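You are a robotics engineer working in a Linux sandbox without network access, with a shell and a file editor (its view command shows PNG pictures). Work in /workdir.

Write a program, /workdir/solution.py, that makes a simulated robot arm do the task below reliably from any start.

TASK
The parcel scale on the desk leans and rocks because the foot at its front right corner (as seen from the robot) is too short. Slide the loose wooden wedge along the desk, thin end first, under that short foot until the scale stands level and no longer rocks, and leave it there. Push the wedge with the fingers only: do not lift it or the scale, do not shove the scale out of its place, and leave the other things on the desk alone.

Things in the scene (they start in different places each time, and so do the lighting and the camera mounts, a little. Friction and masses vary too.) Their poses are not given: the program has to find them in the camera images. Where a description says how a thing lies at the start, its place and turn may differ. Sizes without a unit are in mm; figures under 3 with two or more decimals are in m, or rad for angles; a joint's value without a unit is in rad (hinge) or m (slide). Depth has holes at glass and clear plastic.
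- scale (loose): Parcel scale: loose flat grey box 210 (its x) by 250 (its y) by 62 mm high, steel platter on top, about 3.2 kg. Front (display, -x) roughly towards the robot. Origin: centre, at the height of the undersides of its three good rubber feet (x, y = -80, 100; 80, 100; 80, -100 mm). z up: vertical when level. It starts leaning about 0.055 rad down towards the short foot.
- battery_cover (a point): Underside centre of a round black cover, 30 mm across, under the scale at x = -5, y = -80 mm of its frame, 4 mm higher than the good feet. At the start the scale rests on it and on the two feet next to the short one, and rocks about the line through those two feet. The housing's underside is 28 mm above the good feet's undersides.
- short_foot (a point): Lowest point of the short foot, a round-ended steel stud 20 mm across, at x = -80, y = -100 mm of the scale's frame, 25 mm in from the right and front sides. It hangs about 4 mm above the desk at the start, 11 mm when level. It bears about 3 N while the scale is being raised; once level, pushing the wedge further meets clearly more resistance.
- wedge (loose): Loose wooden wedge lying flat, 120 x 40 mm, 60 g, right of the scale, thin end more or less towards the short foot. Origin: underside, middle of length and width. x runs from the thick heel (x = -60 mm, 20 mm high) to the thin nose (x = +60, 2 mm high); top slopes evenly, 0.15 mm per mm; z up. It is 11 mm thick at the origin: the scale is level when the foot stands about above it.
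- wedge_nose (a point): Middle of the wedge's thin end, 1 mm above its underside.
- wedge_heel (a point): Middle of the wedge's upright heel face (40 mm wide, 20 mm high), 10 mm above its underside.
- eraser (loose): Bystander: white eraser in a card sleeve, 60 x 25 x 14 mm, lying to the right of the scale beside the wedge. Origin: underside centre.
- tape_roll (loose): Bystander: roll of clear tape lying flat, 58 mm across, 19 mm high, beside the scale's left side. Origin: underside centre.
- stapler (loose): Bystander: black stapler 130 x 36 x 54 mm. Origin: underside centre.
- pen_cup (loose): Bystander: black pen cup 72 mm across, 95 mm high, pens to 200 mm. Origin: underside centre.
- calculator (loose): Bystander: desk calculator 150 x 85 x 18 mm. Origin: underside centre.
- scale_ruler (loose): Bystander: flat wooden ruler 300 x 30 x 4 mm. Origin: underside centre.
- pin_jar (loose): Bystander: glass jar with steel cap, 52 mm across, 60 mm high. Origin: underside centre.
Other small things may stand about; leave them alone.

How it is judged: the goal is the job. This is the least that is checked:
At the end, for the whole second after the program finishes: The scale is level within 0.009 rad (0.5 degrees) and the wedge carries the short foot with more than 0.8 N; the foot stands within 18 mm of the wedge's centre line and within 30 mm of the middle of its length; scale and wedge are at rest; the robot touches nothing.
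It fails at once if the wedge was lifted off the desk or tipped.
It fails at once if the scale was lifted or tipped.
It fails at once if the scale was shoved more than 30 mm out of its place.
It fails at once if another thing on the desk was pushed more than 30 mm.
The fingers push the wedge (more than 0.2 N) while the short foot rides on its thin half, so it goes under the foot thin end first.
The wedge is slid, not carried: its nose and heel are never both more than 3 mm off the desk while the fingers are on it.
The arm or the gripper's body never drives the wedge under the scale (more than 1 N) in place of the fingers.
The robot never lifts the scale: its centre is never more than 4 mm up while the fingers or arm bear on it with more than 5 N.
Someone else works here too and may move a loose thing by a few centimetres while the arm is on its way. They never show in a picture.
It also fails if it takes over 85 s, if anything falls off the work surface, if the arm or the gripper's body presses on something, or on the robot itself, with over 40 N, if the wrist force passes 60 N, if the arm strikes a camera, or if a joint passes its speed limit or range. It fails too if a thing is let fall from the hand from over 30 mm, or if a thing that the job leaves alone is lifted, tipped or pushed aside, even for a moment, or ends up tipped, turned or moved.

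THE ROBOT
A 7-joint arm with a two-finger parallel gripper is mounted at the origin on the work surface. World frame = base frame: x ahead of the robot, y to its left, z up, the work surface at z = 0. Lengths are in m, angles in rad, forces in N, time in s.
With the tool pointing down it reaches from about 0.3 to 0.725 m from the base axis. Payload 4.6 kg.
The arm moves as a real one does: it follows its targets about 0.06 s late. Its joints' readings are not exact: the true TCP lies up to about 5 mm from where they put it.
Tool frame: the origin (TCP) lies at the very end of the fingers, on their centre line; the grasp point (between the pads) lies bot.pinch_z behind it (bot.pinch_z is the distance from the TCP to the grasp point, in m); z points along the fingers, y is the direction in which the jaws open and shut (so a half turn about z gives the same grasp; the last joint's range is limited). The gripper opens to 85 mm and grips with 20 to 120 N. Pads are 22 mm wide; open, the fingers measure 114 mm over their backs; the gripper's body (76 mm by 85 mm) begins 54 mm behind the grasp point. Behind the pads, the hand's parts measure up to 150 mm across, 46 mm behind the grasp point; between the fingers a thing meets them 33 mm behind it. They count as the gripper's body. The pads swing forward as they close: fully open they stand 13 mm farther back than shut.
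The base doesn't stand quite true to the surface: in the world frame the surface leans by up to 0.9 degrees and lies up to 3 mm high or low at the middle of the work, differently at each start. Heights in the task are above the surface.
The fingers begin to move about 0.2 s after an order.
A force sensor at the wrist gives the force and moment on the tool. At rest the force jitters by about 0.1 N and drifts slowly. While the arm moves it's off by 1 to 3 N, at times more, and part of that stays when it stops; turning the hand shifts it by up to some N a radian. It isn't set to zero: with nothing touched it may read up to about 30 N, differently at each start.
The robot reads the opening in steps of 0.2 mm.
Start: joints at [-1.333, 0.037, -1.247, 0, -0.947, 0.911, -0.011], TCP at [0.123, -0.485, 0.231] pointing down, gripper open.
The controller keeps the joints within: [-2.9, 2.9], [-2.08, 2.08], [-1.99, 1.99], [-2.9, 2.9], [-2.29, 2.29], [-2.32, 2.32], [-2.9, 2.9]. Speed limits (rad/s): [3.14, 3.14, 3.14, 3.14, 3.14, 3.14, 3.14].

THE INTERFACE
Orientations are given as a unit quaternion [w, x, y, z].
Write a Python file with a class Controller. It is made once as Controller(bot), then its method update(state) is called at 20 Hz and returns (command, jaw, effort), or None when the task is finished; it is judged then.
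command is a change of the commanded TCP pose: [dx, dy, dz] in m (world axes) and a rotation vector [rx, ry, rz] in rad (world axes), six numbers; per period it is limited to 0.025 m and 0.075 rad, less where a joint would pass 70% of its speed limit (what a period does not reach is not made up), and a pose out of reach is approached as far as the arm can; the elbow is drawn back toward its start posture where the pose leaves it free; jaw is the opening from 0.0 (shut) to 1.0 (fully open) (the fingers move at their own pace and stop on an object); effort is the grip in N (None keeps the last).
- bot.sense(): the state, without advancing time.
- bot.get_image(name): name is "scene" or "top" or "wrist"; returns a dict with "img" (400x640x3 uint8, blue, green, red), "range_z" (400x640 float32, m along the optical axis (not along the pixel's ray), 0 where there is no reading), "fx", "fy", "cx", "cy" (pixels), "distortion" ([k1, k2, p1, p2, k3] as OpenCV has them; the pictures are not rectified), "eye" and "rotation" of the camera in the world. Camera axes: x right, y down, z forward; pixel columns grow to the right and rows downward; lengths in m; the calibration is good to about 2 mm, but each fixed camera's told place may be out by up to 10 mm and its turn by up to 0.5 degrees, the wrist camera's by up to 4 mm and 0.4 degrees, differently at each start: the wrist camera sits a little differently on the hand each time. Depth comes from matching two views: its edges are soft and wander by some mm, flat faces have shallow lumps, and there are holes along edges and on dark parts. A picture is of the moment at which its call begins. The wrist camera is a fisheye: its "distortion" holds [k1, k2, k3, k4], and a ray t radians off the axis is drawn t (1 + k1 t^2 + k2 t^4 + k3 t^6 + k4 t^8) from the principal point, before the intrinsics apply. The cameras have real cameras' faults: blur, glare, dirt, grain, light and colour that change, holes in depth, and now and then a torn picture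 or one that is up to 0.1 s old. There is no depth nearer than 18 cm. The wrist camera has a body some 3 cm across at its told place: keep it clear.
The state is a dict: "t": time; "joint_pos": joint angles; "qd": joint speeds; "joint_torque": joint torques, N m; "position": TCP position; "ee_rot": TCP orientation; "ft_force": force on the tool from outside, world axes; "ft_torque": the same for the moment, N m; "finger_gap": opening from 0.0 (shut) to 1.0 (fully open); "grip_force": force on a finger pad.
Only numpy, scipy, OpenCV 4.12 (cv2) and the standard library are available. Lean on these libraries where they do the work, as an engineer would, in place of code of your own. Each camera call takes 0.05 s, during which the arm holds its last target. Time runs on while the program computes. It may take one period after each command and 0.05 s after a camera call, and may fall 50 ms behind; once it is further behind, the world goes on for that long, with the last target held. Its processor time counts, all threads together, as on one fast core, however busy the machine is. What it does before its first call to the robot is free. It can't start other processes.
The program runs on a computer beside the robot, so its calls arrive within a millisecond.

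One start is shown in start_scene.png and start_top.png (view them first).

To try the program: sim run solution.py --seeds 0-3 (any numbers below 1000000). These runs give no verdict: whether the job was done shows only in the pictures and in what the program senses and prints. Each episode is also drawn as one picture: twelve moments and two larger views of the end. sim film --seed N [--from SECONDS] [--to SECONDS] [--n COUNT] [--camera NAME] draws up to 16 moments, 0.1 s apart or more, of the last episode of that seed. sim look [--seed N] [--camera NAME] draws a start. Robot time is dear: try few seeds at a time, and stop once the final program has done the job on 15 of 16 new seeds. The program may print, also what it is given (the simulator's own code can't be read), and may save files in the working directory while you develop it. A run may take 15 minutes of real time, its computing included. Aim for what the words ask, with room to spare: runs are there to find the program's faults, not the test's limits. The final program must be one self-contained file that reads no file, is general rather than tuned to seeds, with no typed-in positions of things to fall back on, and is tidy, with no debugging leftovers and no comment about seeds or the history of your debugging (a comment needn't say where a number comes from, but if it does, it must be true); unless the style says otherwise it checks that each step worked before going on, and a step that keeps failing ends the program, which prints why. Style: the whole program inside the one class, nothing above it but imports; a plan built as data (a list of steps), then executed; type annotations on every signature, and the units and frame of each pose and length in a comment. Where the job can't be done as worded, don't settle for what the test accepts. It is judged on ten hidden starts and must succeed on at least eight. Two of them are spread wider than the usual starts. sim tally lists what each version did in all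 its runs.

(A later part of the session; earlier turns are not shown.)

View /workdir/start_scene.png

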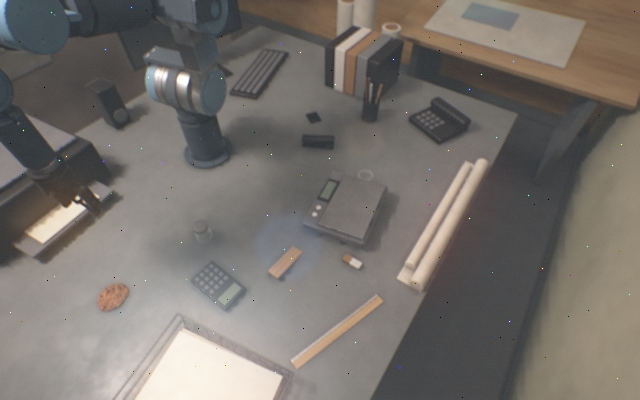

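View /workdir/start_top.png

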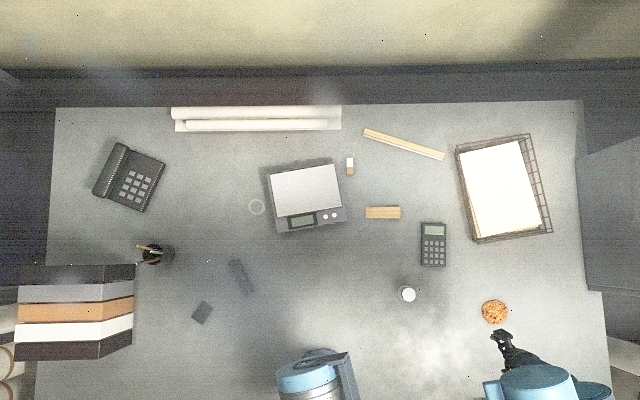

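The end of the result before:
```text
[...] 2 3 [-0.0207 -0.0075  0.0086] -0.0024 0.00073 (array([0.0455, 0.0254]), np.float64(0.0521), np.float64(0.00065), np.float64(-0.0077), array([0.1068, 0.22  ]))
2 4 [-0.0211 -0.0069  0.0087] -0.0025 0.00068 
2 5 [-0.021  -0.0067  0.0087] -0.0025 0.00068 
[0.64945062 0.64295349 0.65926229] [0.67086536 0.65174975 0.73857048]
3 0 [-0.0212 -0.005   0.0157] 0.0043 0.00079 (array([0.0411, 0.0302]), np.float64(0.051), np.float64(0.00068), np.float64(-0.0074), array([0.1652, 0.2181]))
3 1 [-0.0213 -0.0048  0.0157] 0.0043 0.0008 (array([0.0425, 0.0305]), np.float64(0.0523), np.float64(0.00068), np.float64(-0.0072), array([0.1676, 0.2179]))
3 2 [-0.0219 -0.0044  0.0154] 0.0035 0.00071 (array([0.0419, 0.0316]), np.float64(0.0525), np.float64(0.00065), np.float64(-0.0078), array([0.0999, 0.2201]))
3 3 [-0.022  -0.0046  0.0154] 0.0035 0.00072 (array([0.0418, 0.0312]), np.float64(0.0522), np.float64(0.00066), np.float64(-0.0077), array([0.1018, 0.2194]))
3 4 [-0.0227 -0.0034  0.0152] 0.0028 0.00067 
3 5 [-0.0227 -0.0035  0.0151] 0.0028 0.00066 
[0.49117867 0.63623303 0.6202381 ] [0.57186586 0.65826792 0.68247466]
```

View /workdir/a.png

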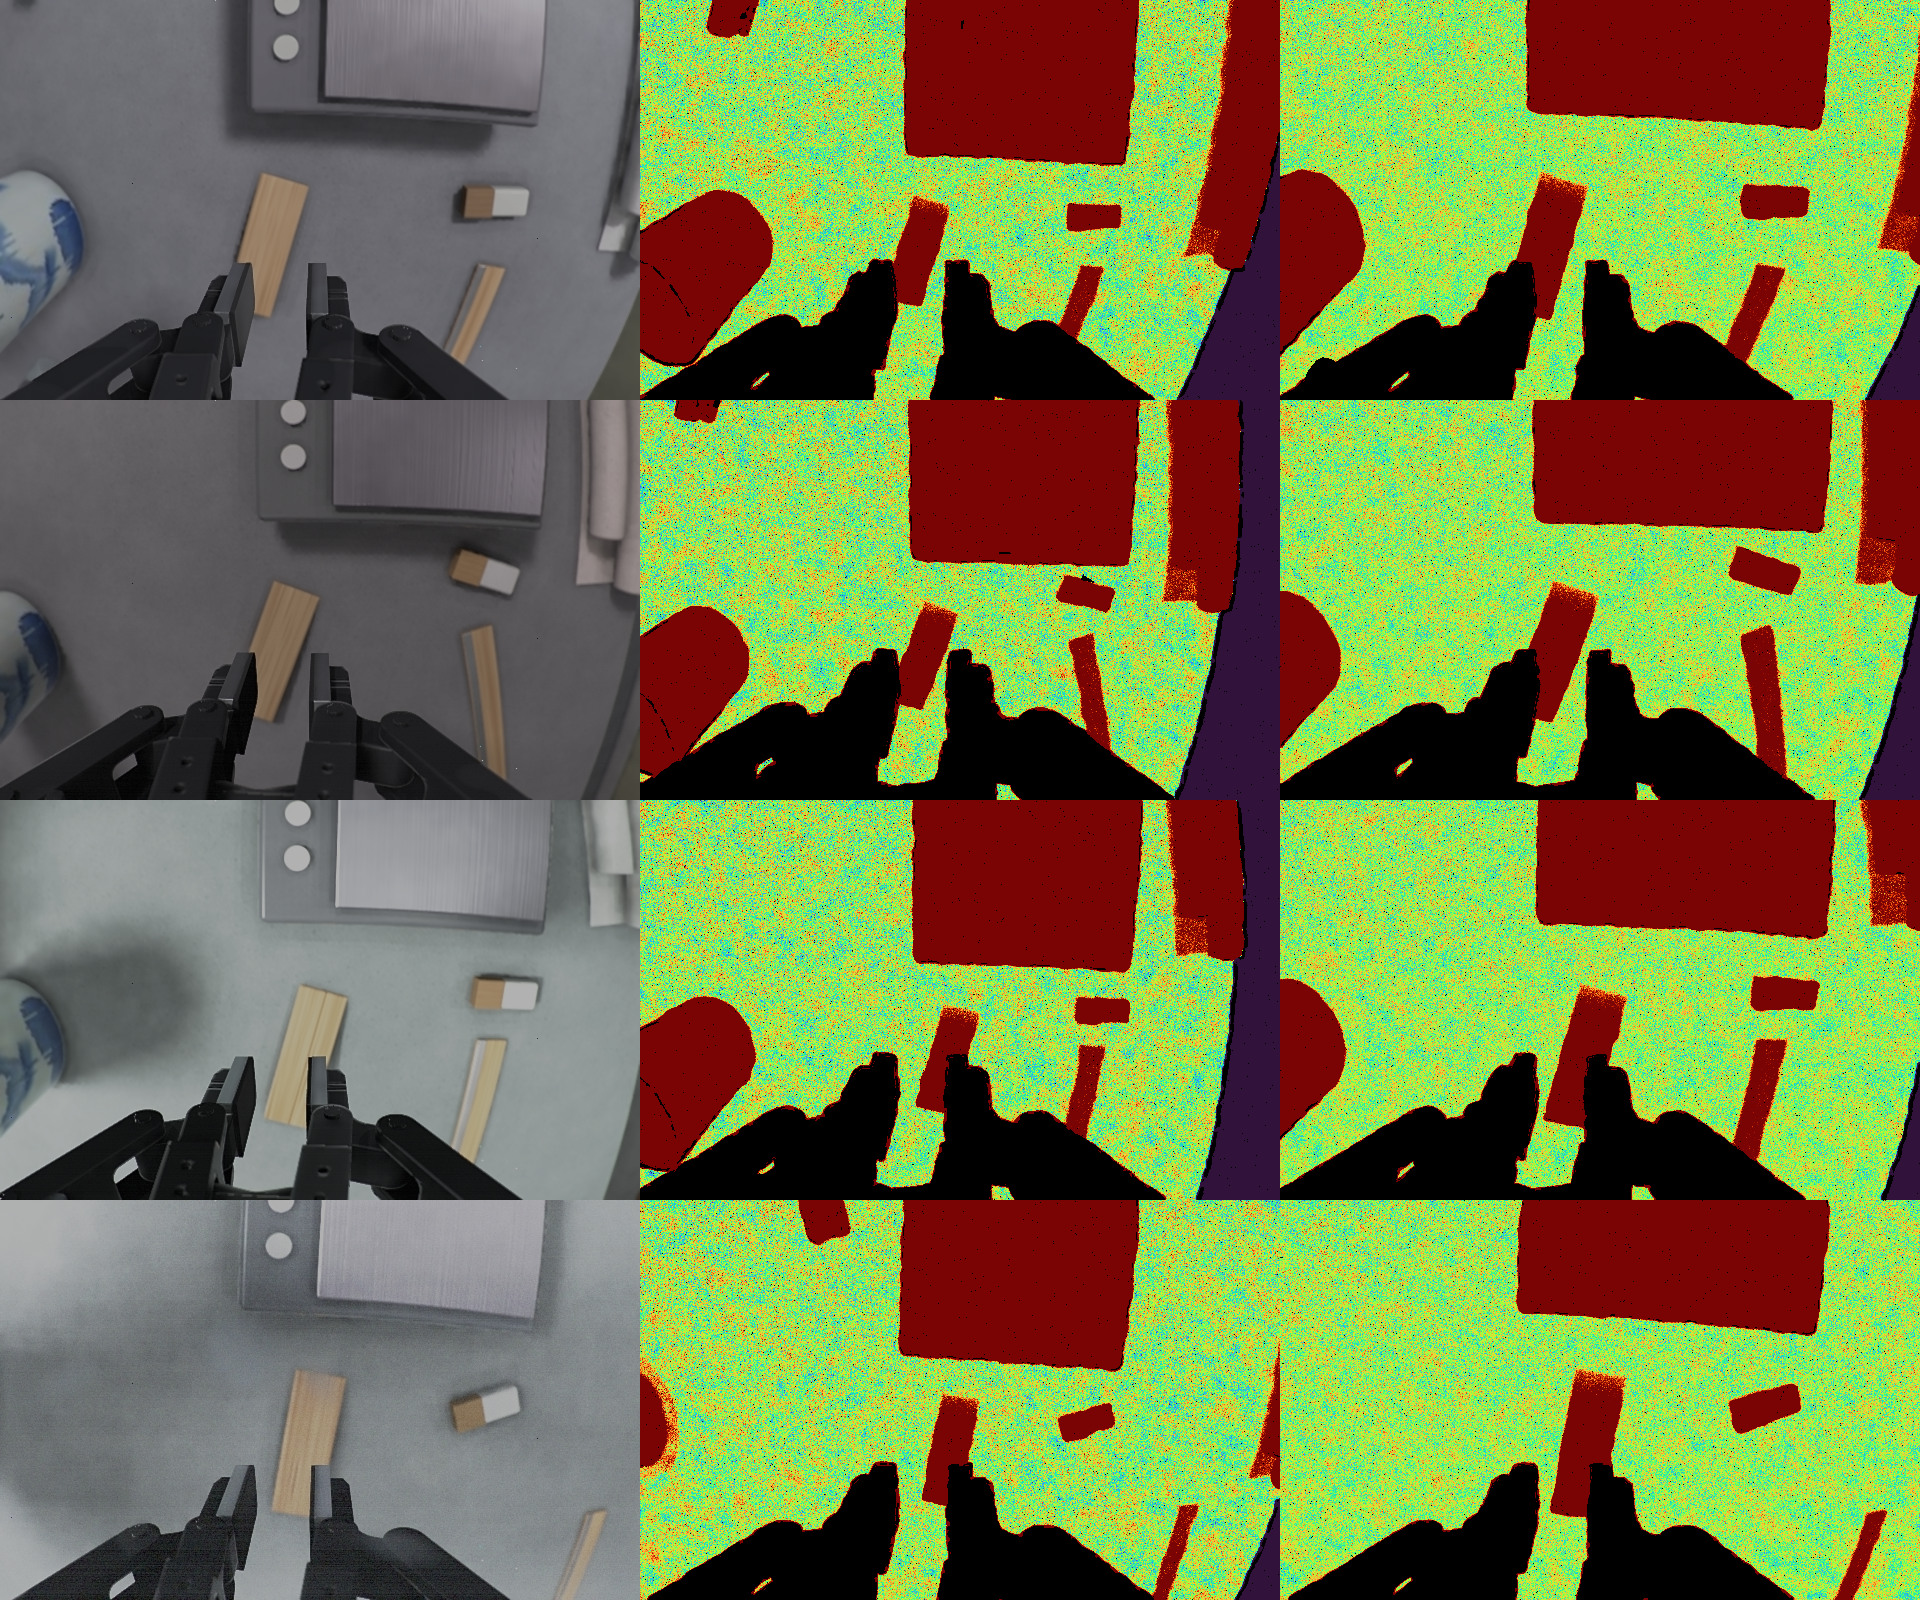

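```bash
cd /workdir; cat > solution.py <<'E'
from collections import deque
from typing import Any, Callable, Generator, NamedTuple

import cv2
import numpy as np
from scipy import ndimage, optimize, special
from scipy.spatial.transform import Rotation


class Controller:
    """Levels the parcel scale by pushing the wedge under its short foot.

    Two fingertips, a little apart, push on the wedge's heel, so that the wedge follows the
    hand and can be steered. The wrist force tells when the scale has come level, and the wrist
    camera checks the result of every push.

    Units are m, rad, N and s. A "flat pose" is [x, y, yaw] in the world frame. A "hand pose"
    is [x, y, z, yaw, tilt]: the TCP in the world frame, the heading of the hand's camera side,
    and how far the fingers lean from straight down towards that heading. A "plane" is
    [a, b, c] with z = a x + b y + c in the world frame. A "height" is measured from the desk.
    """

    Command = tuple[np.ndarray, float, float]
    Action = Generator[Command, None, None]

    class Step(NamedTuple):
        name: str
        act: Callable[[], "Controller.Action"]
        check: Callable[[], None]
        tries: int
        resume: str  # the step to go back to after a failure

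    class View(NamedTuple):
        eye: np.ndarray  # m, world frame
        points: np.ndarray  # N x 3, m, world frame
        heights: np.ndarray  # N, m above the desk
        desk: np.ndarray  # plane

    class StepFailed(Exception):
        """A step did not do what it should; the message says why."""

    # The scale (m, scale frame).
    SCALE_HALF = np.array([0.105, 0.125])
    FOOT = np.array([-0.080, -0.100])
    PLATTER_CENTRE = np.array([0.025, 0.0])  # a patch well inside the platter
    PLATTER_HALF = np.array([0.060, 0.100])
    SCALE_HEIGHT = 0.062
    PLATTER_STEP = 0.0075  # platter above the housing's top
    ROCK_LEVER = 0.125  # short foot to the line that the scale rocks about
    UPHILL = np.array([0.781, 0.625])  # unit vector from the short foot towards that line

    # The wedge (m, wedge frame).
    WEDGE_HALF = np.array([0.060, 0.020])
    WEDGE_MIDDLE = 0.011  # thickness at the origin
    WEDGE_SLOPE = 0.15  # m per m
    WEDGE_CENTROID = -0.016  # x of the centre of mass
    SWING_ARM = 0.059  # from a sideways push at the heel to the point the wedge turns about
    FOOT_RIDES = 0.052  # x of the foot below which it may bear on the wedge
    FOOT_GATE = 0.080  # x of the foot at which the aim is checked

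    # The hand (m, tool frame).
    JAW_SPAN = 0.085
    PUSH_GAP = 0.020
    PAD_HALF_WIDTH = 0.011
    PAD_THICKNESS = 0.008
    FINGER_THICKNESS = 0.015

    # Motion.
    PERIOD = 0.05  # s
    TRAVEL_HEIGHT = 0.30  # m, TCP above the desk, as are the next three
    LOOK_HEIGHT = 0.24
    HOVER_HEIGHT = 0.08
    PUSH_HEIGHT = 0.008
    LOOK_TILT = 0.32  # rad, points the wrist camera straight down
    TURN_RADIUS = 0.10  # m, tightest curve of the wedge's centre of mass
    PUSH_SPEED = 0.025  # m/s
    CREEP_SPEED = 0.008  # m/s
    CREEP_ZONE = 0.022  # m before the level position
    OVERRUN = 0.005  # m past the level position at which a push ends at the latest
    TIME_LIMIT = 82.0  # s

    # Limits.
    BUMP_FORCE = 8.0  # N, where nothing but the loose wedge should be met
    JAM_FORCE = 20.0  # N, while the foot rides on the wedge
    LEVEL_FORCE = 3.0  # N, rise in resistance that means the scale is level
    LEVEL_TOLERANCE = 0.005  # rad
    AIM_TOLERANCE = 0.005  # m, foot from the wedge's centre line, as planned
    SEAT_TOLERANCE = np.array([0.020, 0.014])  # m, foot from the wedge's origin, wedge frame

    def __init__(self, bot: Any) -> None:
        self.bot = bot
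        self.state = bot.sense()
        self.forces = deque([self.state["ft_force"]], maxlen=4)  # N, world axes
        self.tare = self.state["ft_force"]  # N, world axes
        self.target = self._measured_hand()  # commanded hand pose
        self.jaw = 1.0
        self.desk = np.zeros(3)  # plane
        self.scale = np.zeros(3)  # flat pose
        self.wedge = np.zeros(3)  # flat pose
        self.lean = np.zeros(2)  # rad, slope of the platter against the desk, scale frame
        self.view: Controller.View | None = None  # the last look from above
        self.bad_looks = 0
        plan = [
            self.Step("survey", self._survey, self._check_reach, 4, "survey"),
            self.Step("travel", self._travel, self._check_arrival, 2, "travel"),
            self.Step("inspect", self._inspect, self._check_heading, 4, "inspect"),
            self.Step("swing", self._swing, self._check_steerable, 4, "inspect"),
            self.Step("steer", self._steer, self._check_steerable, 4, "inspect"),
            self.Step("drive", self._drive, self._check_level, 4, "inspect"),
        ]
        self.script = self._execute(plan)

    def update(self, state: dict[str, Any]) -> Command | None:
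        self.state = state
        self.forces.append(state["ft_force"])
        if state["t"] > self.TIME_LIMIT:
            print("Stopped: out of time.")
            return None
        return next(self.script, None)

    def _execute(self, plan: list[Step]) -> Action:
        """Runs and checks each step; a step that keeps failing ends the program."""
        names = [step.name for step in plan]
        failures = dict.fromkeys(names, 0)
        index = 0
        while index < len(plan):
            step = plan[index]
            try:
                yield from step.act()
                step.check()
                index += 1
            except self.StepFailed as reason:
                failures[step.name] += 1
                print(f"Step '{step.name}' failed at {self.state['t']:.1f} s: {reason}.")
                yield from self._rise()
                if failures[step.name] >= step.tries:
                    print(f"Stopped: '{step.name}' failed {step.tries} times, last: {reason}.")
                    return
                index = names.index(step.resume)
        along, across = 1000 * self._foot_from(self.wedge)
        print(f"Done: lean {np.linalg.norm(self.lean):.4f} rad; the foot stands {along:.1f} mm "
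              f"along and {across:.1f} mm across from the wedge's middle.")

    # ---------------------------------------------------------------- steps

    def _survey(self) -> Action:
        """Finds the scale roughly with the fixed cameras."""
        yield from self._wait(0.1)
        views = [self._capture(name) for name in ("top", "scene")]
        self.desk = views[0].desk
        self.scale = self._search_scale(views)

    def _travel(self) -> Action:
        """Carries the hand over everything on the desk to the short foot."""
        yield from self._move(self._hand(self.target[[0, 1, 3]], self.TRAVEL_HEIGHT))
        yield from self._move(self._look_pose(self.TRAVEL_HEIGHT), speed=0.25)
        yield from self._wait(0.3)

    def _inspect(self) -> Action:
        """Measures scale and wedge from above; after a bad look, from another height."""
        self.jaw = 1.0
        yield from self._move(self._look_pose(self.LOOK_HEIGHT + 0.04 * (self.bad_looks % 3)))
        yield from self._wait(0.4)
        self._check_arrival()
        try:
            self.view = self._capture("wrist")
            self.desk = self.view.desk
            self.scale, self.lean = self._fit_scale(self.view, self._search_scale([self.view]))
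            self.wedge = self._fit_wedge(self.view, self._search_wedge(self.view))
        except self.StepFailed:
            self.bad_looks += 1
            raise

    def _swing(self) -> Action:
        """If the wedge points too far astray to be steered, pushes its heel sideways."""
        if self._steerable():
            return
        along, across = self._foot_from(self.wedge)
        if along < self.FOOT_RIDES:
            raise self.StepFailed("the wedge lies beside the foot, too far in to be turned")
        yield from self._push_heel_aside(float(np.clip(np.arctan2(across, along), -0.6, 0.6)))
        yield from self._inspect()

    def _steer(self) -> Action:
        """Pushes the wedge until its nose lies just before the foot and points at it."""
        if self._foot_from(self.wedge)[0] < self.FOOT_GATE + 0.010:
            return
        yield from self._push_heel(self.FOOT_GATE)
        yield from self._inspect()

    def _drive(self) -> Action:
        """Pushes the wedge under the foot until the scale is level."""
        along = self._foot_from(self.wedge)[0]
        level_at = 0.0  # m, x of the foot in the wedge frame
        if along < self.FOOT_RIDES / 2:
            to_go = self.lean @ self.UPHILL * self.ROCK_LEVER / self.WEDGE_SLOPE
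            if to_go <= 0 or np.linalg.norm(self.lean) < self.LEVEL_TOLERANCE:
                return
            level_at = along - to_go
        yield from self._push_heel(level_at - self.OVERRUN, level_at + self.CREEP_ZONE)
        yield from self._inspect()

    # ---------------------------------------------------------------- checks

    def _check_reach(self) -> None:
        if not 0.28 < np.linalg.norm(self._foot()) < 0.78:
            raise self.StepFailed("the short foot is out of the arm's reach")

    def _check_arrival(self) -> None:
        hand = self._measured_hand()
        if np.linalg.norm(hand[:3] - self.target[:3]) > 0.005:
            self.target = hand
            raise self.StepFailed("the arm did not reach its target")

    def _check_heading(self) -> None:
        if np.cos(self.wedge[2] - self.scale[2] - np.pi / 2) < 0:
            raise self.StepFailed("the wedge's thin end points away from the scale")

    def _check_steerable(self) -> None:
        if not self._steerable():
            raise self.StepFailed("the wedge does not point at the foot")

    def _check_level(self) -> None:
        lean = np.linalg.norm(self.lean)
        if lean > self.LEVEL_TOLERANCE:
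            raise self.StepFailed(f"the scale still leans by {lean:.4f} rad")
        if np.any(np.abs(self._foot_from(self.wedge)) > self.SEAT_TOLERANCE):
            raise self.StepFailed("the foot does not stand on the middle of the wedge")

    def _steerable(self) -> bool:
        """Whether pushing on the heel alone brings the wedge squarely under the foot."""
        along, across = self._foot_from(self.wedge)
        if along < self.FOOT_GATE + 0.010 and abs(across) < 2 * self.AIM_TOLERANCE:
            return True
        if along < self.FOOT_RIDES:
            return bool(abs(across) < self.WEDGE_HALF[1])
        wedge = self.wedge
        while self._foot_from(wedge)[0] > self.FOOT_RIDES + 0.010:
            wedge = self._advance(wedge, 0.001)
        return bool(abs(self._foot_from(wedge)[1]) < self.AIM_TOLERANCE)

    # ---------------------------------------------------------------- pushing

    def _push_heel(self, stop_at: float, creep_at: float = -np.inf) -> Action:
        """Steers the wedge at the foot until the foot is at x = stop_at (m, wedge frame).

        From x = creep_at on it goes slowly and ends early when the resistance rises.
        """
        touch = np.array([-self.WEDGE_HALF[0] - self.PAD_HALF_WIDTH, 0.0])  # TCP, wedge frame
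        yield from self._land(touch, np.array([-1.0, 0.0]), self.PUSH_GAP)
        yield from self._move(self._hand(self._shift(self.wedge, touch - [0.008, 0]),
                                         self.PUSH_HEIGHT), self.PUSH_SPEED, self.BUMP_FORCE)
        wedge = self._shift(self.wedge, np.array([-0.008, 0.0]))  # flat pose the hand pushes
        steer_at = self._foot_from(self.wedge)[0] - 0.003  # m, once both fingers have met it
        riding: list[float] = []  # N, resistance while the scale is being raised
        bumped = False
        while (along := self._foot_from(wedge)[0]) > stop_at:
            force = self._force()
            resistance = -force[:2] @ self._axes(wedge[2])[0]
            limit = self.BUMP_FORCE if along > self.FOOT_RIDES + 0.005 else self.JAM_FORCE
            if bumped := np.linalg.norm(force) > limit:
                break
            if along < creep_at:
                if len(riding) > 10 and resistance > np.median(riding) + self.LEVEL_FORCE:
                    break
                if along < steer_at:
                    riding.append(resistance)
            stride = self.PERIOD * (self.CREEP_SPEED if along < creep_at else self.PUSH_SPEED)
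            wedge = self._advance(wedge, stride, steer=along < steer_at)
            yield self._command(self._hand(self._shift(wedge, touch), self.PUSH_HEIGHT))
        yield from self._withdraw(self._shift(wedge, touch - [0.012, 0]))
        if bumped:
            raise self.StepFailed("the wedge or the hand met an obstacle")

    def _push_heel_aside(self, turn: float) -> Action:
        """Turns the wedge by about turn (rad, anticlockwise) with the side of the shut fingers."""
        outward = np.array([0.0, np.sign(turn)])  # wedge frame
        touch = self.WEDGE_HALF * [-1, outward[1]] + self.PAD_THICKNESS * outward  # TCP, likewise
        yield from self._land(touch, outward, 0.0)
        end = touch - self.SWING_ARM * abs(np.tan(turn)) * outward
        yield from self._move(self._hand(self._shift(self.wedge, end), self.PUSH_HEIGHT),
                              self.PUSH_SPEED, self.BUMP_FORCE)
        yield from self._withdraw(self._shift(self.wedge, end + 0.012 * outward))

    def _land(self, touch: np.ndarray, outward: np.ndarray, gap: float) -> Action:
        """Lowers the fingers, gap (m) apart, a little outward of touch (m, wedge frame)."""
        self.jaw = gap / self.JAW_SPAN
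        spots = [touch + standoff * outward for standoff in (0.020, 0.014, 0.009)]
        spot = next((spot for spot in spots if self._has_room(spot, gap)), None)
        if spot is None:
            raise self.StepFailed("there is no room for the hand at the wedge's heel")
        yield from self._move(self._hand(self._shift(self.wedge, spot), self.HOVER_HEIGHT))
        yield from self._wait(0.4)
        self._check_arrival()
        self._confirm_scene()
        yield from self._wait(0.2)
        self.tare = np.mean(self.forces, axis=0)
        yield from self._move(self._hand(self._shift(self.wedge, spot), self.PUSH_HEIGHT),
                              0.04, self.BUMP_FORCE)

    def _confirm_scene(self) -> None:
        """Last look before the fingers go down: nothing may have been moved since the plan."""
        close = self._capture("wrist")
        wedge = self._fit_wedge(close, self.wedge)
        if np.linalg.norm(wedge[:2] - self.wedge[:2]) > 0.008:
            raise self.StepFailed("the wedge has been moved")
        self.desk = close.desk
        views = [self._capture(name) for name in ("top", "scene")]
        if np.linalg.norm(self._search_scale(views)[:2] - self.scale[:2]) > 0.022:
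            print("scale moved?")

    def _has_room(self, spot: np.ndarray, gap: float) -> bool:
        """Whether the hand fits with its TCP at spot (m, wedge frame), fingers gap (m) apart."""
        local = self._to_frame(self.wedge, self.view.points[:, :2])
        other = np.any(np.abs(local) > self.WEDGE_HALF + 0.008, axis=1)
        reach = np.abs(local - spot)
        fingers = np.all(reach < [self.PAD_HALF_WIDTH, gap / 2 + self.FINGER_THICKNESS], axis=1)
        body = np.all(reach < [0.038, 0.065], axis=1)
        blocked = fingers & (self.view.heights > 0.007) | body & (self.view.heights > 0.075)
        return bool(np.count_nonzero(blocked & other) < 10)

    def _withdraw(self, place: np.ndarray) -> Action:
        """Backs off to a flat pose clear of the wedge and goes straight up."""
        yield from self._move(self._hand(place, self.PUSH_HEIGHT), 0.03)
        yield from self._rise()

    def _advance(self, wedge: np.ndarray, stride: float, steer: bool = True) -> np.ndarray:
        """The wedge's flat pose after stride (m) of pushing, turning towards the foot if free."""
        along, across = self._foot_from(wedge)
        centre = self._shift(wedge, np.array([self.WEDGE_CENTROID + stride, 0.0]))
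        if steer and along > self.FOOT_RIDES:
            most = stride / self.TURN_RADIUS
            centre[2] += np.clip(np.arctan2(across, along - self.WEDGE_CENTROID), -most, most)
        return self._shift(centre, np.array([-self.WEDGE_CENTROID, 0.0]))

    # ---------------------------------------------------------------- arm

    def _move(self, goal: np.ndarray, speed: float = 0.15, max_force: float = np.inf) -> Action:
        """Eases to a hand pose along an arc about the base, at a mean speed in m/s."""
        start, end = self.target.copy(), goal.copy()
        duration = max(np.linalg.norm(end[:3] - start[:3]) / speed,
                       np.abs(end[3:] - start[3:]).max() / 0.75, 0.25)
        for pose in (start, end):
            pose[:2] = np.hypot(*pose[:2]), np.arctan2(pose[1], pose[0])
        for share in np.linspace(0, 1, int(np.ceil(duration / self.PERIOD)) + 1)[1:]:
            if np.linalg.norm(self._force()) > max_force:
                raise self.StepFailed("the hand met an obstacle")
            pose = start + (end - start) * share ** 2 * (3 - 2 * share)
            pose[:2] = pose[0] * self._axes(pose[1])[0]
            yield self._command(pose)

    def _rise(self) -> Action:
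        """Goes straight up to the hover height if the hand is below it."""
        goal = self._hand(self.target[[0, 1, 3]], self.HOVER_HEIGHT, self.target[4])
        if goal[2] > self.target[2]:
            yield from self._move(goal, 0.12)

    def _wait(self, duration: float) -> Action:
        for _ in range(round(duration / self.PERIOD)):
            yield self._command(self.target)

    def _command(self, hand: np.ndarray) -> Command:
        """The command that takes the target to a hand pose."""
        turn = self._orientation(hand) * self._orientation(self.target).inv()
        change = np.r_[hand[:3] - self.target[:3], turn.as_rotvec()]
        self.target = hand
        return change, self.jaw, 40.0

    def _force(self) -> np.ndarray:
        """Smoothed outside force on the tool (N, world axes)."""
        return np.mean(self.forces, axis=0) - self.tare

    def _measured_hand(self) -> np.ndarray:
        """The hand pose that the joints report."""
        side = Rotation.from_quat(self.state["ee_rot"], scalar_first=True).apply([1, 0, 0])
        return np.r_[self.state["position"], np.arctan2(side[1], side[0]), np.arcsin(side[2])]

    def _hand(self, place: np.ndarray, height: float, tilt: float = 0.0) -> np.ndarray:
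        """The hand pose at a flat pose and a height (m), its yaw within the last joint's range."""
        yaw = (place[2] + 2.0) % (2 * np.pi) - 2.0
        return np.r_[place[:2], self.desk @ [*place[:2], 1] + height, yaw, tilt]

    def _look_pose(self, height: float) -> np.ndarray:
        """The hand pose that puts the wrist camera over the scale's edge by the short foot."""
        place = self._shift(self.scale, self.FOOT + [0.010, -0.050]) + [0, 0, np.pi / 2]
        return self._hand(place, height, self.LOOK_TILT)

    @staticmethod
    def _orientation(hand: np.ndarray) -> Rotation:
        """The tool's orientation in the world frame at a hand pose."""
        return Rotation.from_euler("ZYX", [hand[3], -hand[4], np.pi])

    # ---------------------------------------------------------------- vision

    def _capture(self, camera: str) -> View:
        """Takes a depth picture and finds the desk in it."""
        shot = self.bot.get_image(camera)
        depth = shot["range_z"]
        shadow = ndimage.binary_opening(depth == 0, iterations=2)
        valid = (depth > 0) & ~ndimage.binary_dilation(shadow, iterations=3)
        rows, columns = np.nonzero(valid)
        if len(rows) < 5000:
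            raise self.StepFailed(f"the {camera} camera gives no depth")
        matrix = np.array([[shot["fx"], 0, shot["cx"]], [0, shot["fy"], shot["cy"]], [0, 0, 1]])
        lens = cv2.fisheye if camera == "wrist" else cv2
        rays = lens.undistortPoints(np.c_[columns, rows].astype(float)[:, None], matrix,
                                    np.asarray(shot["distortion"], float))[:, 0]
        local = np.c_[rays, np.ones(len(rays))] * depth[valid][:, None]
        points = shot["eye"] + Rotation.from_quat(shot["rotation"], scalar_first=True).apply(local)
        low = (np.abs(points[:, 2]) < 0.03) & (np.hypot(points[:, 0], points[:, 1]) < 0.85)
        desk = self._fit_plane(points[low], 0.0015 if camera == "wrist" else 0.006)
        return self.View(shot["eye"], points, self._above(desk, points), desk)

    def _fit_plane(self, points: np.ndarray, tolerance: float) -> np.ndarray:
        """The plane that most of the points (m, world frame) lie on within tolerance (m)."""
        if len(points) < 1000:
            raise self.StepFailed("too little of the desk or the platter shows in depth")
        points = points[::1 + len(points) // 10000]
        terms = np.c_[points[:, :2], np.ones(len(points))]
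        return optimize.least_squares(
            self._above, np.array([0, 0, np.median(points[:, 2])]), args=(points,),
            loss="arctan", f_scale=tolerance).x

    def _search_scale(self, views: list[View]) -> np.ndarray:
        """The scale's rough flat pose, its front towards the robot."""
        xy = np.vstack([view.points[:, :2] for view in views])
        heights = np.concatenate([view.heights for view in views])
        keep = np.abs(heights - 0.035) < 0.06
        pose, misfit = self._search(
            xy[keep], np.minimum(heights[keep], self.SCALE_HEIGHT), self._scale_profile,
            self.SCALE_HALF, np.array([0.55, 0.0]), 0.5, 0.005, np.arange(-1.0, 1.0, 0.04))
        if misfit > 0.018:
            raise self.StepFailed("the scale was not found")
        return pose

    def _search_wedge(self, view: View) -> np.ndarray:
        """The wedge's rough flat pose, near the short foot."""
        outside = np.any(np.abs(self._to_frame(self.scale, view.points[:, :2]))
                         > self.SCALE_HALF + 0.006, axis=1)
        centre = self._shift(self.scale, self.FOOT - [0, 0.1])[:2]
        return self._search(view.points[outside, :2], view.heights[outside], self._wedge_profile,
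                            self.WEDGE_HALF, centre, 0.22, 0.003, np.arange(0, 2 * np.pi, 0.07))[0]

    def _search(self, xy: np.ndarray, heights: np.ndarray,
                profile: Callable[[np.ndarray], np.ndarray], half: np.ndarray,
                centre: np.ndarray, reach: float, cell: float,
                yaws: np.ndarray) -> tuple[np.ndarray, float]:
        """Slides a thing's height profile, ringed by bare desk, over a height map.

        The map reaches reach (m) from centre (m, world frame) in squares of cell (m); half is
        the thing's half size (m). Returns the best flat pose and its RMS height misfit (m).
        """
        edges = np.arange(-reach, reach, cell)
        bins = [centre[0] + edges, centre[1] + edges]
        counts = np.histogram2d(*xy.T, bins)[0]
        level = np.histogram2d(*xy.T, bins, weights=heights)[0] / np.maximum(counts, 1)
        known, level = (counts > 0).astype(np.float32), level.astype(np.float32)
        outer = half + 4 * cell
        size = int(np.linalg.norm(outer) / cell)
        offsets = cell * np.dstack(np.mgrid[-size:size + 1, -size:size + 1])
        best = np.zeros(3), np.inf
        for yaw in yaws:
            local = offsets @ self._axes(yaw).T
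            window = np.all(np.abs(local) < outer, axis=-1).astype(np.float32)
            model = profile(local).astype(np.float32) * window
            seen, squares, cross, shown = (
                cv2.filter2D(image, -1, kernel, borderType=cv2.BORDER_CONSTANT)
                for image, kernel in ((known, window), (level ** 2, window),
                                      (level, model), (known, model ** 2)))
            misfit = np.sqrt(np.abs(squares - 2 * cross + shown) / np.maximum(seen, 1))
            misfit[shown < 0.25 * np.sum(model ** 2)] = np.inf
            i, j = np.unravel_index(np.argmin(misfit), misfit.shape)
            if misfit[i, j] < best[1]:
                best = np.array([bins[0][i] + cell / 2, bins[1][j] + cell / 2, yaw]), misfit[i, j]
        return best[0], float(best[1])

    def _fit_scale(self, view: View, guess: np.ndarray) -> tuple[np.ndarray, np.ndarray]:
        """The scale's flat pose at its feet and its lean (rad, scale frame)."""
        local = self._to_frame(guess, view.points[:, :2])
        on_platter = np.all(np.abs(local - self.PLATTER_CENTRE) < self.PLATTER_HALF, axis=1)
        platter = self._fit_plane(view.points[on_platter & (view.heights > 0.04)], 0.0015)
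        # Depth edges smear along the rays, so the outline is taken where they cross the top.
        top = platter - [0, 0, self.PLATTER_STEP]
        eye_height = self._above(top, view.eye)
        share = eye_height / (eye_height - self._above(top, view.points))
        xy = view.eye[:2] + share[:, None] * (view.points[:, :2] - view.eye[:2])
        rim = np.abs((np.abs(self._to_frame(guess, xy)) - self.SCALE_HALF).max(axis=1)) < 0.02
        raised = self.SCALE_HEIGHT * (view.heights[rim] > 0.027)
        pose, misfit = self._refine(xy[rim], raised, self._scale_profile, guess, 0.02)
        if misfit > 0.008:
            raise self.StepFailed("the scale's outline is unclear")
        pose[:2] += (self.SCALE_HEIGHT - self.PLATTER_STEP) * platter[:2]
        return pose, self._axes(pose[2]) @ (platter - view.desk)[:2]

    def _fit_wedge(self, view: View, guess: np.ndarray) -> np.ndarray:
        """The wedge's flat pose, from the part of it that lies outside the scale."""
        xy = view.points[:, :2]
        near = np.all(np.abs(self._to_frame(guess, xy)) < self.WEDGE_HALF + 0.012, axis=1)
        near &= np.any(np.abs(self._to_frame(self.scale, xy)) > self.SCALE_HALF + 0.008, axis=1)
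        if np.count_nonzero(view.heights[near] > self.WEDGE_MIDDLE) < 200:
            raise self.StepFailed("the wedge is not where it was expected")
        pose, misfit = self._refine(xy[near], view.heights[near], self._wedge_profile, guess, 0.002)
        if misfit > 0.002:
            raise self.StepFailed("the wedge is not where it was expected")
        return pose

    def _refine(self, xy: np.ndarray, heights: np.ndarray,
                profile: Callable[[np.ndarray], np.ndarray], guess: np.ndarray,
                tolerance: float) -> tuple[np.ndarray, float]:
        """Fits a height profile to points (m, world frame): flat pose and mean misfit (m)."""
        def residuals(pose: np.ndarray) -> np.ndarray:
            return profile(self._to_frame(pose, xy)) - heights

        fit = optimize.least_squares(residuals, guess, loss="soft_l1", f_scale=tolerance,
                                     x_scale=[0.001, 0.001, 0.02], max_nfev=30)
        return fit.x, float(np.abs(fit.fun).mean())

    def _scale_profile(self, local: np.ndarray) -> np.ndarray:
        """Height (m) of the scale over points (m, scale frame), as a plain block."""
        return self.SCALE_HEIGHT * self._footprint(local, self.SCALE_HALF)

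    def _wedge_profile(self, local: np.ndarray) -> np.ndarray:
        """Height (m) of the wedge over points (m, wedge frame)."""
        ramp = self.WEDGE_MIDDLE - self.WEDGE_SLOPE * local[..., 0]
        return ramp * self._footprint(local, self.WEDGE_HALF)

    @staticmethod
    def _footprint(local: np.ndarray, half: np.ndarray) -> np.ndarray:
        """1 inside a rectangle of that half size (m) and 0 outside, with a soft edge."""
        return special.expit((half - np.abs(local)) / 0.001).prod(axis=-1)

    # ---------------------------------------------------------------- geometry

    def _foot(self) -> np.ndarray:
        """The short foot's [x, y] (m, world frame)."""
        return self._shift(self.scale, self.FOOT)[:2]

    def _foot_from(self, wedge: np.ndarray) -> np.ndarray:
        """The short foot's [x, y] (m) in the frame of a wedge at that flat pose."""
        return self._to_frame(wedge, self._foot())

    def _shift(self, pose: np.ndarray, offset: np.ndarray) -> np.ndarray:
        """A flat pose moved by offset (m, its own frame)."""
        return np.r_[pose[:2] + offset @ self._axes(pose[2]), pose[2]]

    def _to_frame(self, pose: np.ndarray, xy: np.ndarray) -> np.ndarray:
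        """Points (m, world frame) in the frame of a flat pose."""
        return (xy - pose[:2]) @ self._axes(pose[2]).T

    @staticmethod
    def _axes(yaw: float) -> np.ndarray:
        """Rows: the x and y axes, in the world frame, of a frame turned by yaw (rad)."""
        return np.array([[np.cos(yaw), np.sin(yaw)], [-np.sin(yaw), np.cos(yaw)]])

    @staticmethod
    def _above(plane: np.ndarray, points: np.ndarray) -> np.ndarray:
        """How far (m) points (m, world frame) lie above a plane."""
        return points[..., 2] - points[..., :2] @ plane[:2] - plane[2]
E
cat > off.py <<'E'
import pickle,glob,time,numpy as np,cv2
from solution import Controller as C
from scipy.spatial.transform import Rotation as R
np.set_printoptions(suppress=True,precision=4,linewidth=200)
class B:
    def sense(s): return dict(t=0,ft_force=np.zeros(3),position=np.zeros(3),ee_rot=[0,1,0,0])
    def get_image(s,n): return s.d[n]
b=B();c=C(b)
for nm in('_search','_refine'):
    def w(*a,f=getattr(c,nm),nm=nm):
        t=time.process_time();r=f(*a);print('    ',nm,r[0],round(r[1],4),'%.2fs'%(time.process_time()-t));return r
    setattr(c,nm,w)
def proj(sh,P):
    K=np.array([[sh['fx'],0,sh['cx']],[0,sh['fy'],sh['cy']],[0,0,1]])
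    L=R.from_quat(sh['rotation'],scalar_first=True).inv().apply(P-sh['eye'])
    return cv2.fisheye.projectPoints(L[:,None],np.zeros(3),np.zeros(3),K,sh['distortion'])[0][:,0]
def draw(c,sh,desk,scale,wedge):
    im=cv2.resize(sh['img'],None,fx=1.5,fy=1.5)
    for pose,half,hf in((wedge,C.WEDGE_HALF,lambda u:.011-.15*u[0]),(scale,C.SCALE_HALF,lambda u:.054)):
        cs=np.array([[1,1],[1,-1],[-1,-1],[-1,1],[1,1]])*half
        U=np.vstack([np.linspace(cs[i],cs[i+1],12) for i in range(4)])
        P=np.array([[*(q:=c._shift(pose,u)[:2]),desk@[*q,1]+hf(u)] for u in U])
        for p in proj(sh,P): cv2.circle(im,tuple(np.round((p+.5)*1.5-.5).astype(int).tolist()),1,(0,0,255),-1)
    return im
if __name__=='__main__':
  ims=[]
  for f in sorted(glob.glob('data/[ce]_*')):
    d=pickle.load(open(f,'rb'));b.d=d;print(f)
    t=time.process_time();v=[c._capture(n) for n in('top','scene')];print('  cap',time.process_time()-t,v[0].desk);c._search_scale(v)
    if 'w' in d:
        b.d=dict(top=d['top2'],scene=d['scene2']);c._search_scale([c._capture(n) for n in('top','scene')])
        for j in(0,1):
            b.d={'wrist':d['w'][j]};v=c._capture('wrist')
            try:
                c.scale,l=c._fit_scale(v,c._search_scale([v]));c.wedge=c._fit_wedge(v,c._search_wedge(v));print('  ',v.desk,l,c._foot_from(c.wedge))
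            except C.StepFailed as e: print(e)
        ims.append(draw(c,d['w'][1],v.desk,c.scale,c.wedge))
        b.d={'wrist':d['w'][4]};c._fit_wedge(c._capture('wrist'),c.wedge)
  cv2.imwrite('a.png',np.vstack([np.hstack(ims[:2]),np.hstack(ims[2:])]))
E
python3 off.py
```

View /workdir/a.png

```text
data/c_1799217237960927357.pkl
  cap 0.571690045 [ 0.0137 -0.0013 -0.0043]
     _search [0.6125 0.1475 0.08  ] 0.0115 1.01s
data/c_1799217238059799419.pkl
  cap 0.48520018099999973 [-0.0145  0.0065 -0.0009]
     _search [0.6575 0.1225 0.24  ] 0.0099 1.05s
data/c_1799217238852323480.pkl
  cap 0.302933962 [0.0065 0.0117 0.0017]
     _search [ 0.6375  0.0825 -0.16  ] 0.0127 1.00s
data/c_1799217238949776132.pkl
  cap 0.31373323400000075 [-0.0014  0.01    0.0084]
     _search [ 0.5675  0.1375 -0.2   ] 0.0114 1.06s
data/e_1799217375434324877.pkl
  cap 0.39547547000000005 [ 0.0133 -0.0007 -0.0041]
     _search [0.6125 0.1475 0.08  ] 0.0111 1.07s
     _search [0.6125 0.1475 0.08  ] 0.0114 0.99s
     _search [0.6125 0.1425 0.    ] 0.0095 0.94s
     _refine [0.6054 0.1478 0.0429] 0.0025 0.71s
     _search [ 0.5188 -0.1042  1.33  ] 0.0018 1.00s
     _refine [ 0.5189 -0.1001  1.3478] 0.001 0.02s
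   [ 0.0028 -0.0027 -0.0039] [0.0397 0.0321] [0.1456 0.0196]
     _search [0.6125 0.1425 0.    ] 0.0097 0.91s
     _refine [0.6053 0.1479 0.0424] 0.0025 0.67s
     _search [ 0.5186 -0.1041  1.33  ] 0.0015 0.95s
     _refine [ 0.5187 -0.1008  1.351 ] 0.0009 0.02s
   [ 0.0027 -0.0027 -0.0038] [0.0392 0.032 ] [0.1464 0.0193]
     _refine [ 0.5213 -0.0968  1.3448] 0.0007 0.32s
data/e_1799217376521357083.pkl
  cap 0.5016100449999996 [-0.0004  0.0132 -0.0039]
     _search [ 0.6875  0.1125 -0.08  ] 0.0106 1.01s
     _search [ 0.6875  0.1125 -0.08  ] 0.0109 0.93s
     _search [ 0.6875  0.1075 -0.08  ] 0.0095 0.82s
     _refine [ 0.6847  0.112  -0.0913] 0.0027 0.56s
     _search [ 0.5623 -0.1254  1.12  ] 0.002 0.93s
     _refine [ 0.5633 -0.1235  1.1159] 0.0009 0.01s
   [-0.0089  0.0086  0.001 ] [0.0417 0.0314] [0.1456 0.0327]
     _search [ 0.6875  0.1075 -0.08  ] 0.0095 0.89s
     _refine [ 0.6848  0.1117 -0.0906] 0.0029 0.61s
     _search [ 0.5625 -0.1258  1.12  ] 0.0017 0.91s
     _refine [ 0.563  -0.1235  1.1176] 0.0008 0.03s
   [-0.0087  0.0087  0.001 ] [0.0421 0.0309] [0.1455 0.0319]
     _refine [ 0.5663 -0.1202  1.1206] 0.0007 0.31s
data/e_1799217376789531390.pkl
  cap 0.564667459999999 [-0.0112 -0.0027  0.0011]
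     _search [ 0.6825  0.0725 -0.16  ] 0.0109 1.00s
     _search [ 0.6825  0.0725 -0.16  ] 0.011 1.02s
     _search [ 0.6875  0.0575 -0.2   ] 0.0097 0.90s
     _refine [ 0.6845  0.0647 -0.1781] 0.0025 0.69s
     _search [ 0.5691 -0.1675  1.12  ] 0.0015 1.02s
     _refine [ 0.5694 -0.1651  1.1353] 0.0009 0.03s
   [-0.0201 -0.008   0.0084] [0.0383 0.0321] [0.1412 0.0437]
     _search [ 0.6875  0.0575 -0.2   ] 0.0095 0.91s
     _refine [ 0.6843  0.0647 -0.1762] 0.0026 0.66s
     _search [ 0.5693 -0.1678  1.12  ] 0.0017 0.99s
     _refine [ 0.5693 -0.1656  1.131 ] 0.001 0.02s
   [-0.0202 -0.0081  0.0085] [0.0396 0.0313] [0.1413 0.0443]
     _refine [ 0.5719 -0.163   1.1342] 0.0007 0.49s
data/e_1799217377899388476.pkl
  cap 0.5241232330000045 [-0.0098 -0.0036  0.0169]
     _search [0.4925 0.2075 0.    ] 0.0104 0.98s
     _search [0.4925 0.2075 0.    ] 0.011 1.00s
     _search [ 0.4975  0.1975 -0.08  ] 0.01 0.80s
     _refine [ 0.4926  0.2042 -0.0455] 0.0028 0.69s
     _search [ 0.4292 -0.0321  1.4   ] 0.0015 1.02s
     _refine [ 0.4285 -0.0307  1.3967] 0.0008 0.03s
   [-0.0214 -0.0049  0.0158] [0.0401 0.0318] [0.1345 0.0432]
     _search [ 0.4975  0.1975 -0.08  ] 0.0098 0.95s
     _refine [ 0.4927  0.2042 -0.047 ] 0.0029 0.72s
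     _search [ 0.429  -0.0319  1.4   ] 0.0015 1.02s
     _refine [ 0.4281 -0.0313  1.3958] 0.0009 0.03s
   [-0.0213 -0.0049  0.0158] [0.0408 0.0318] [0.1353 0.0431]
     _refine [ 0.4303 -0.0285  1.3838] 0.0007 0.48s
```

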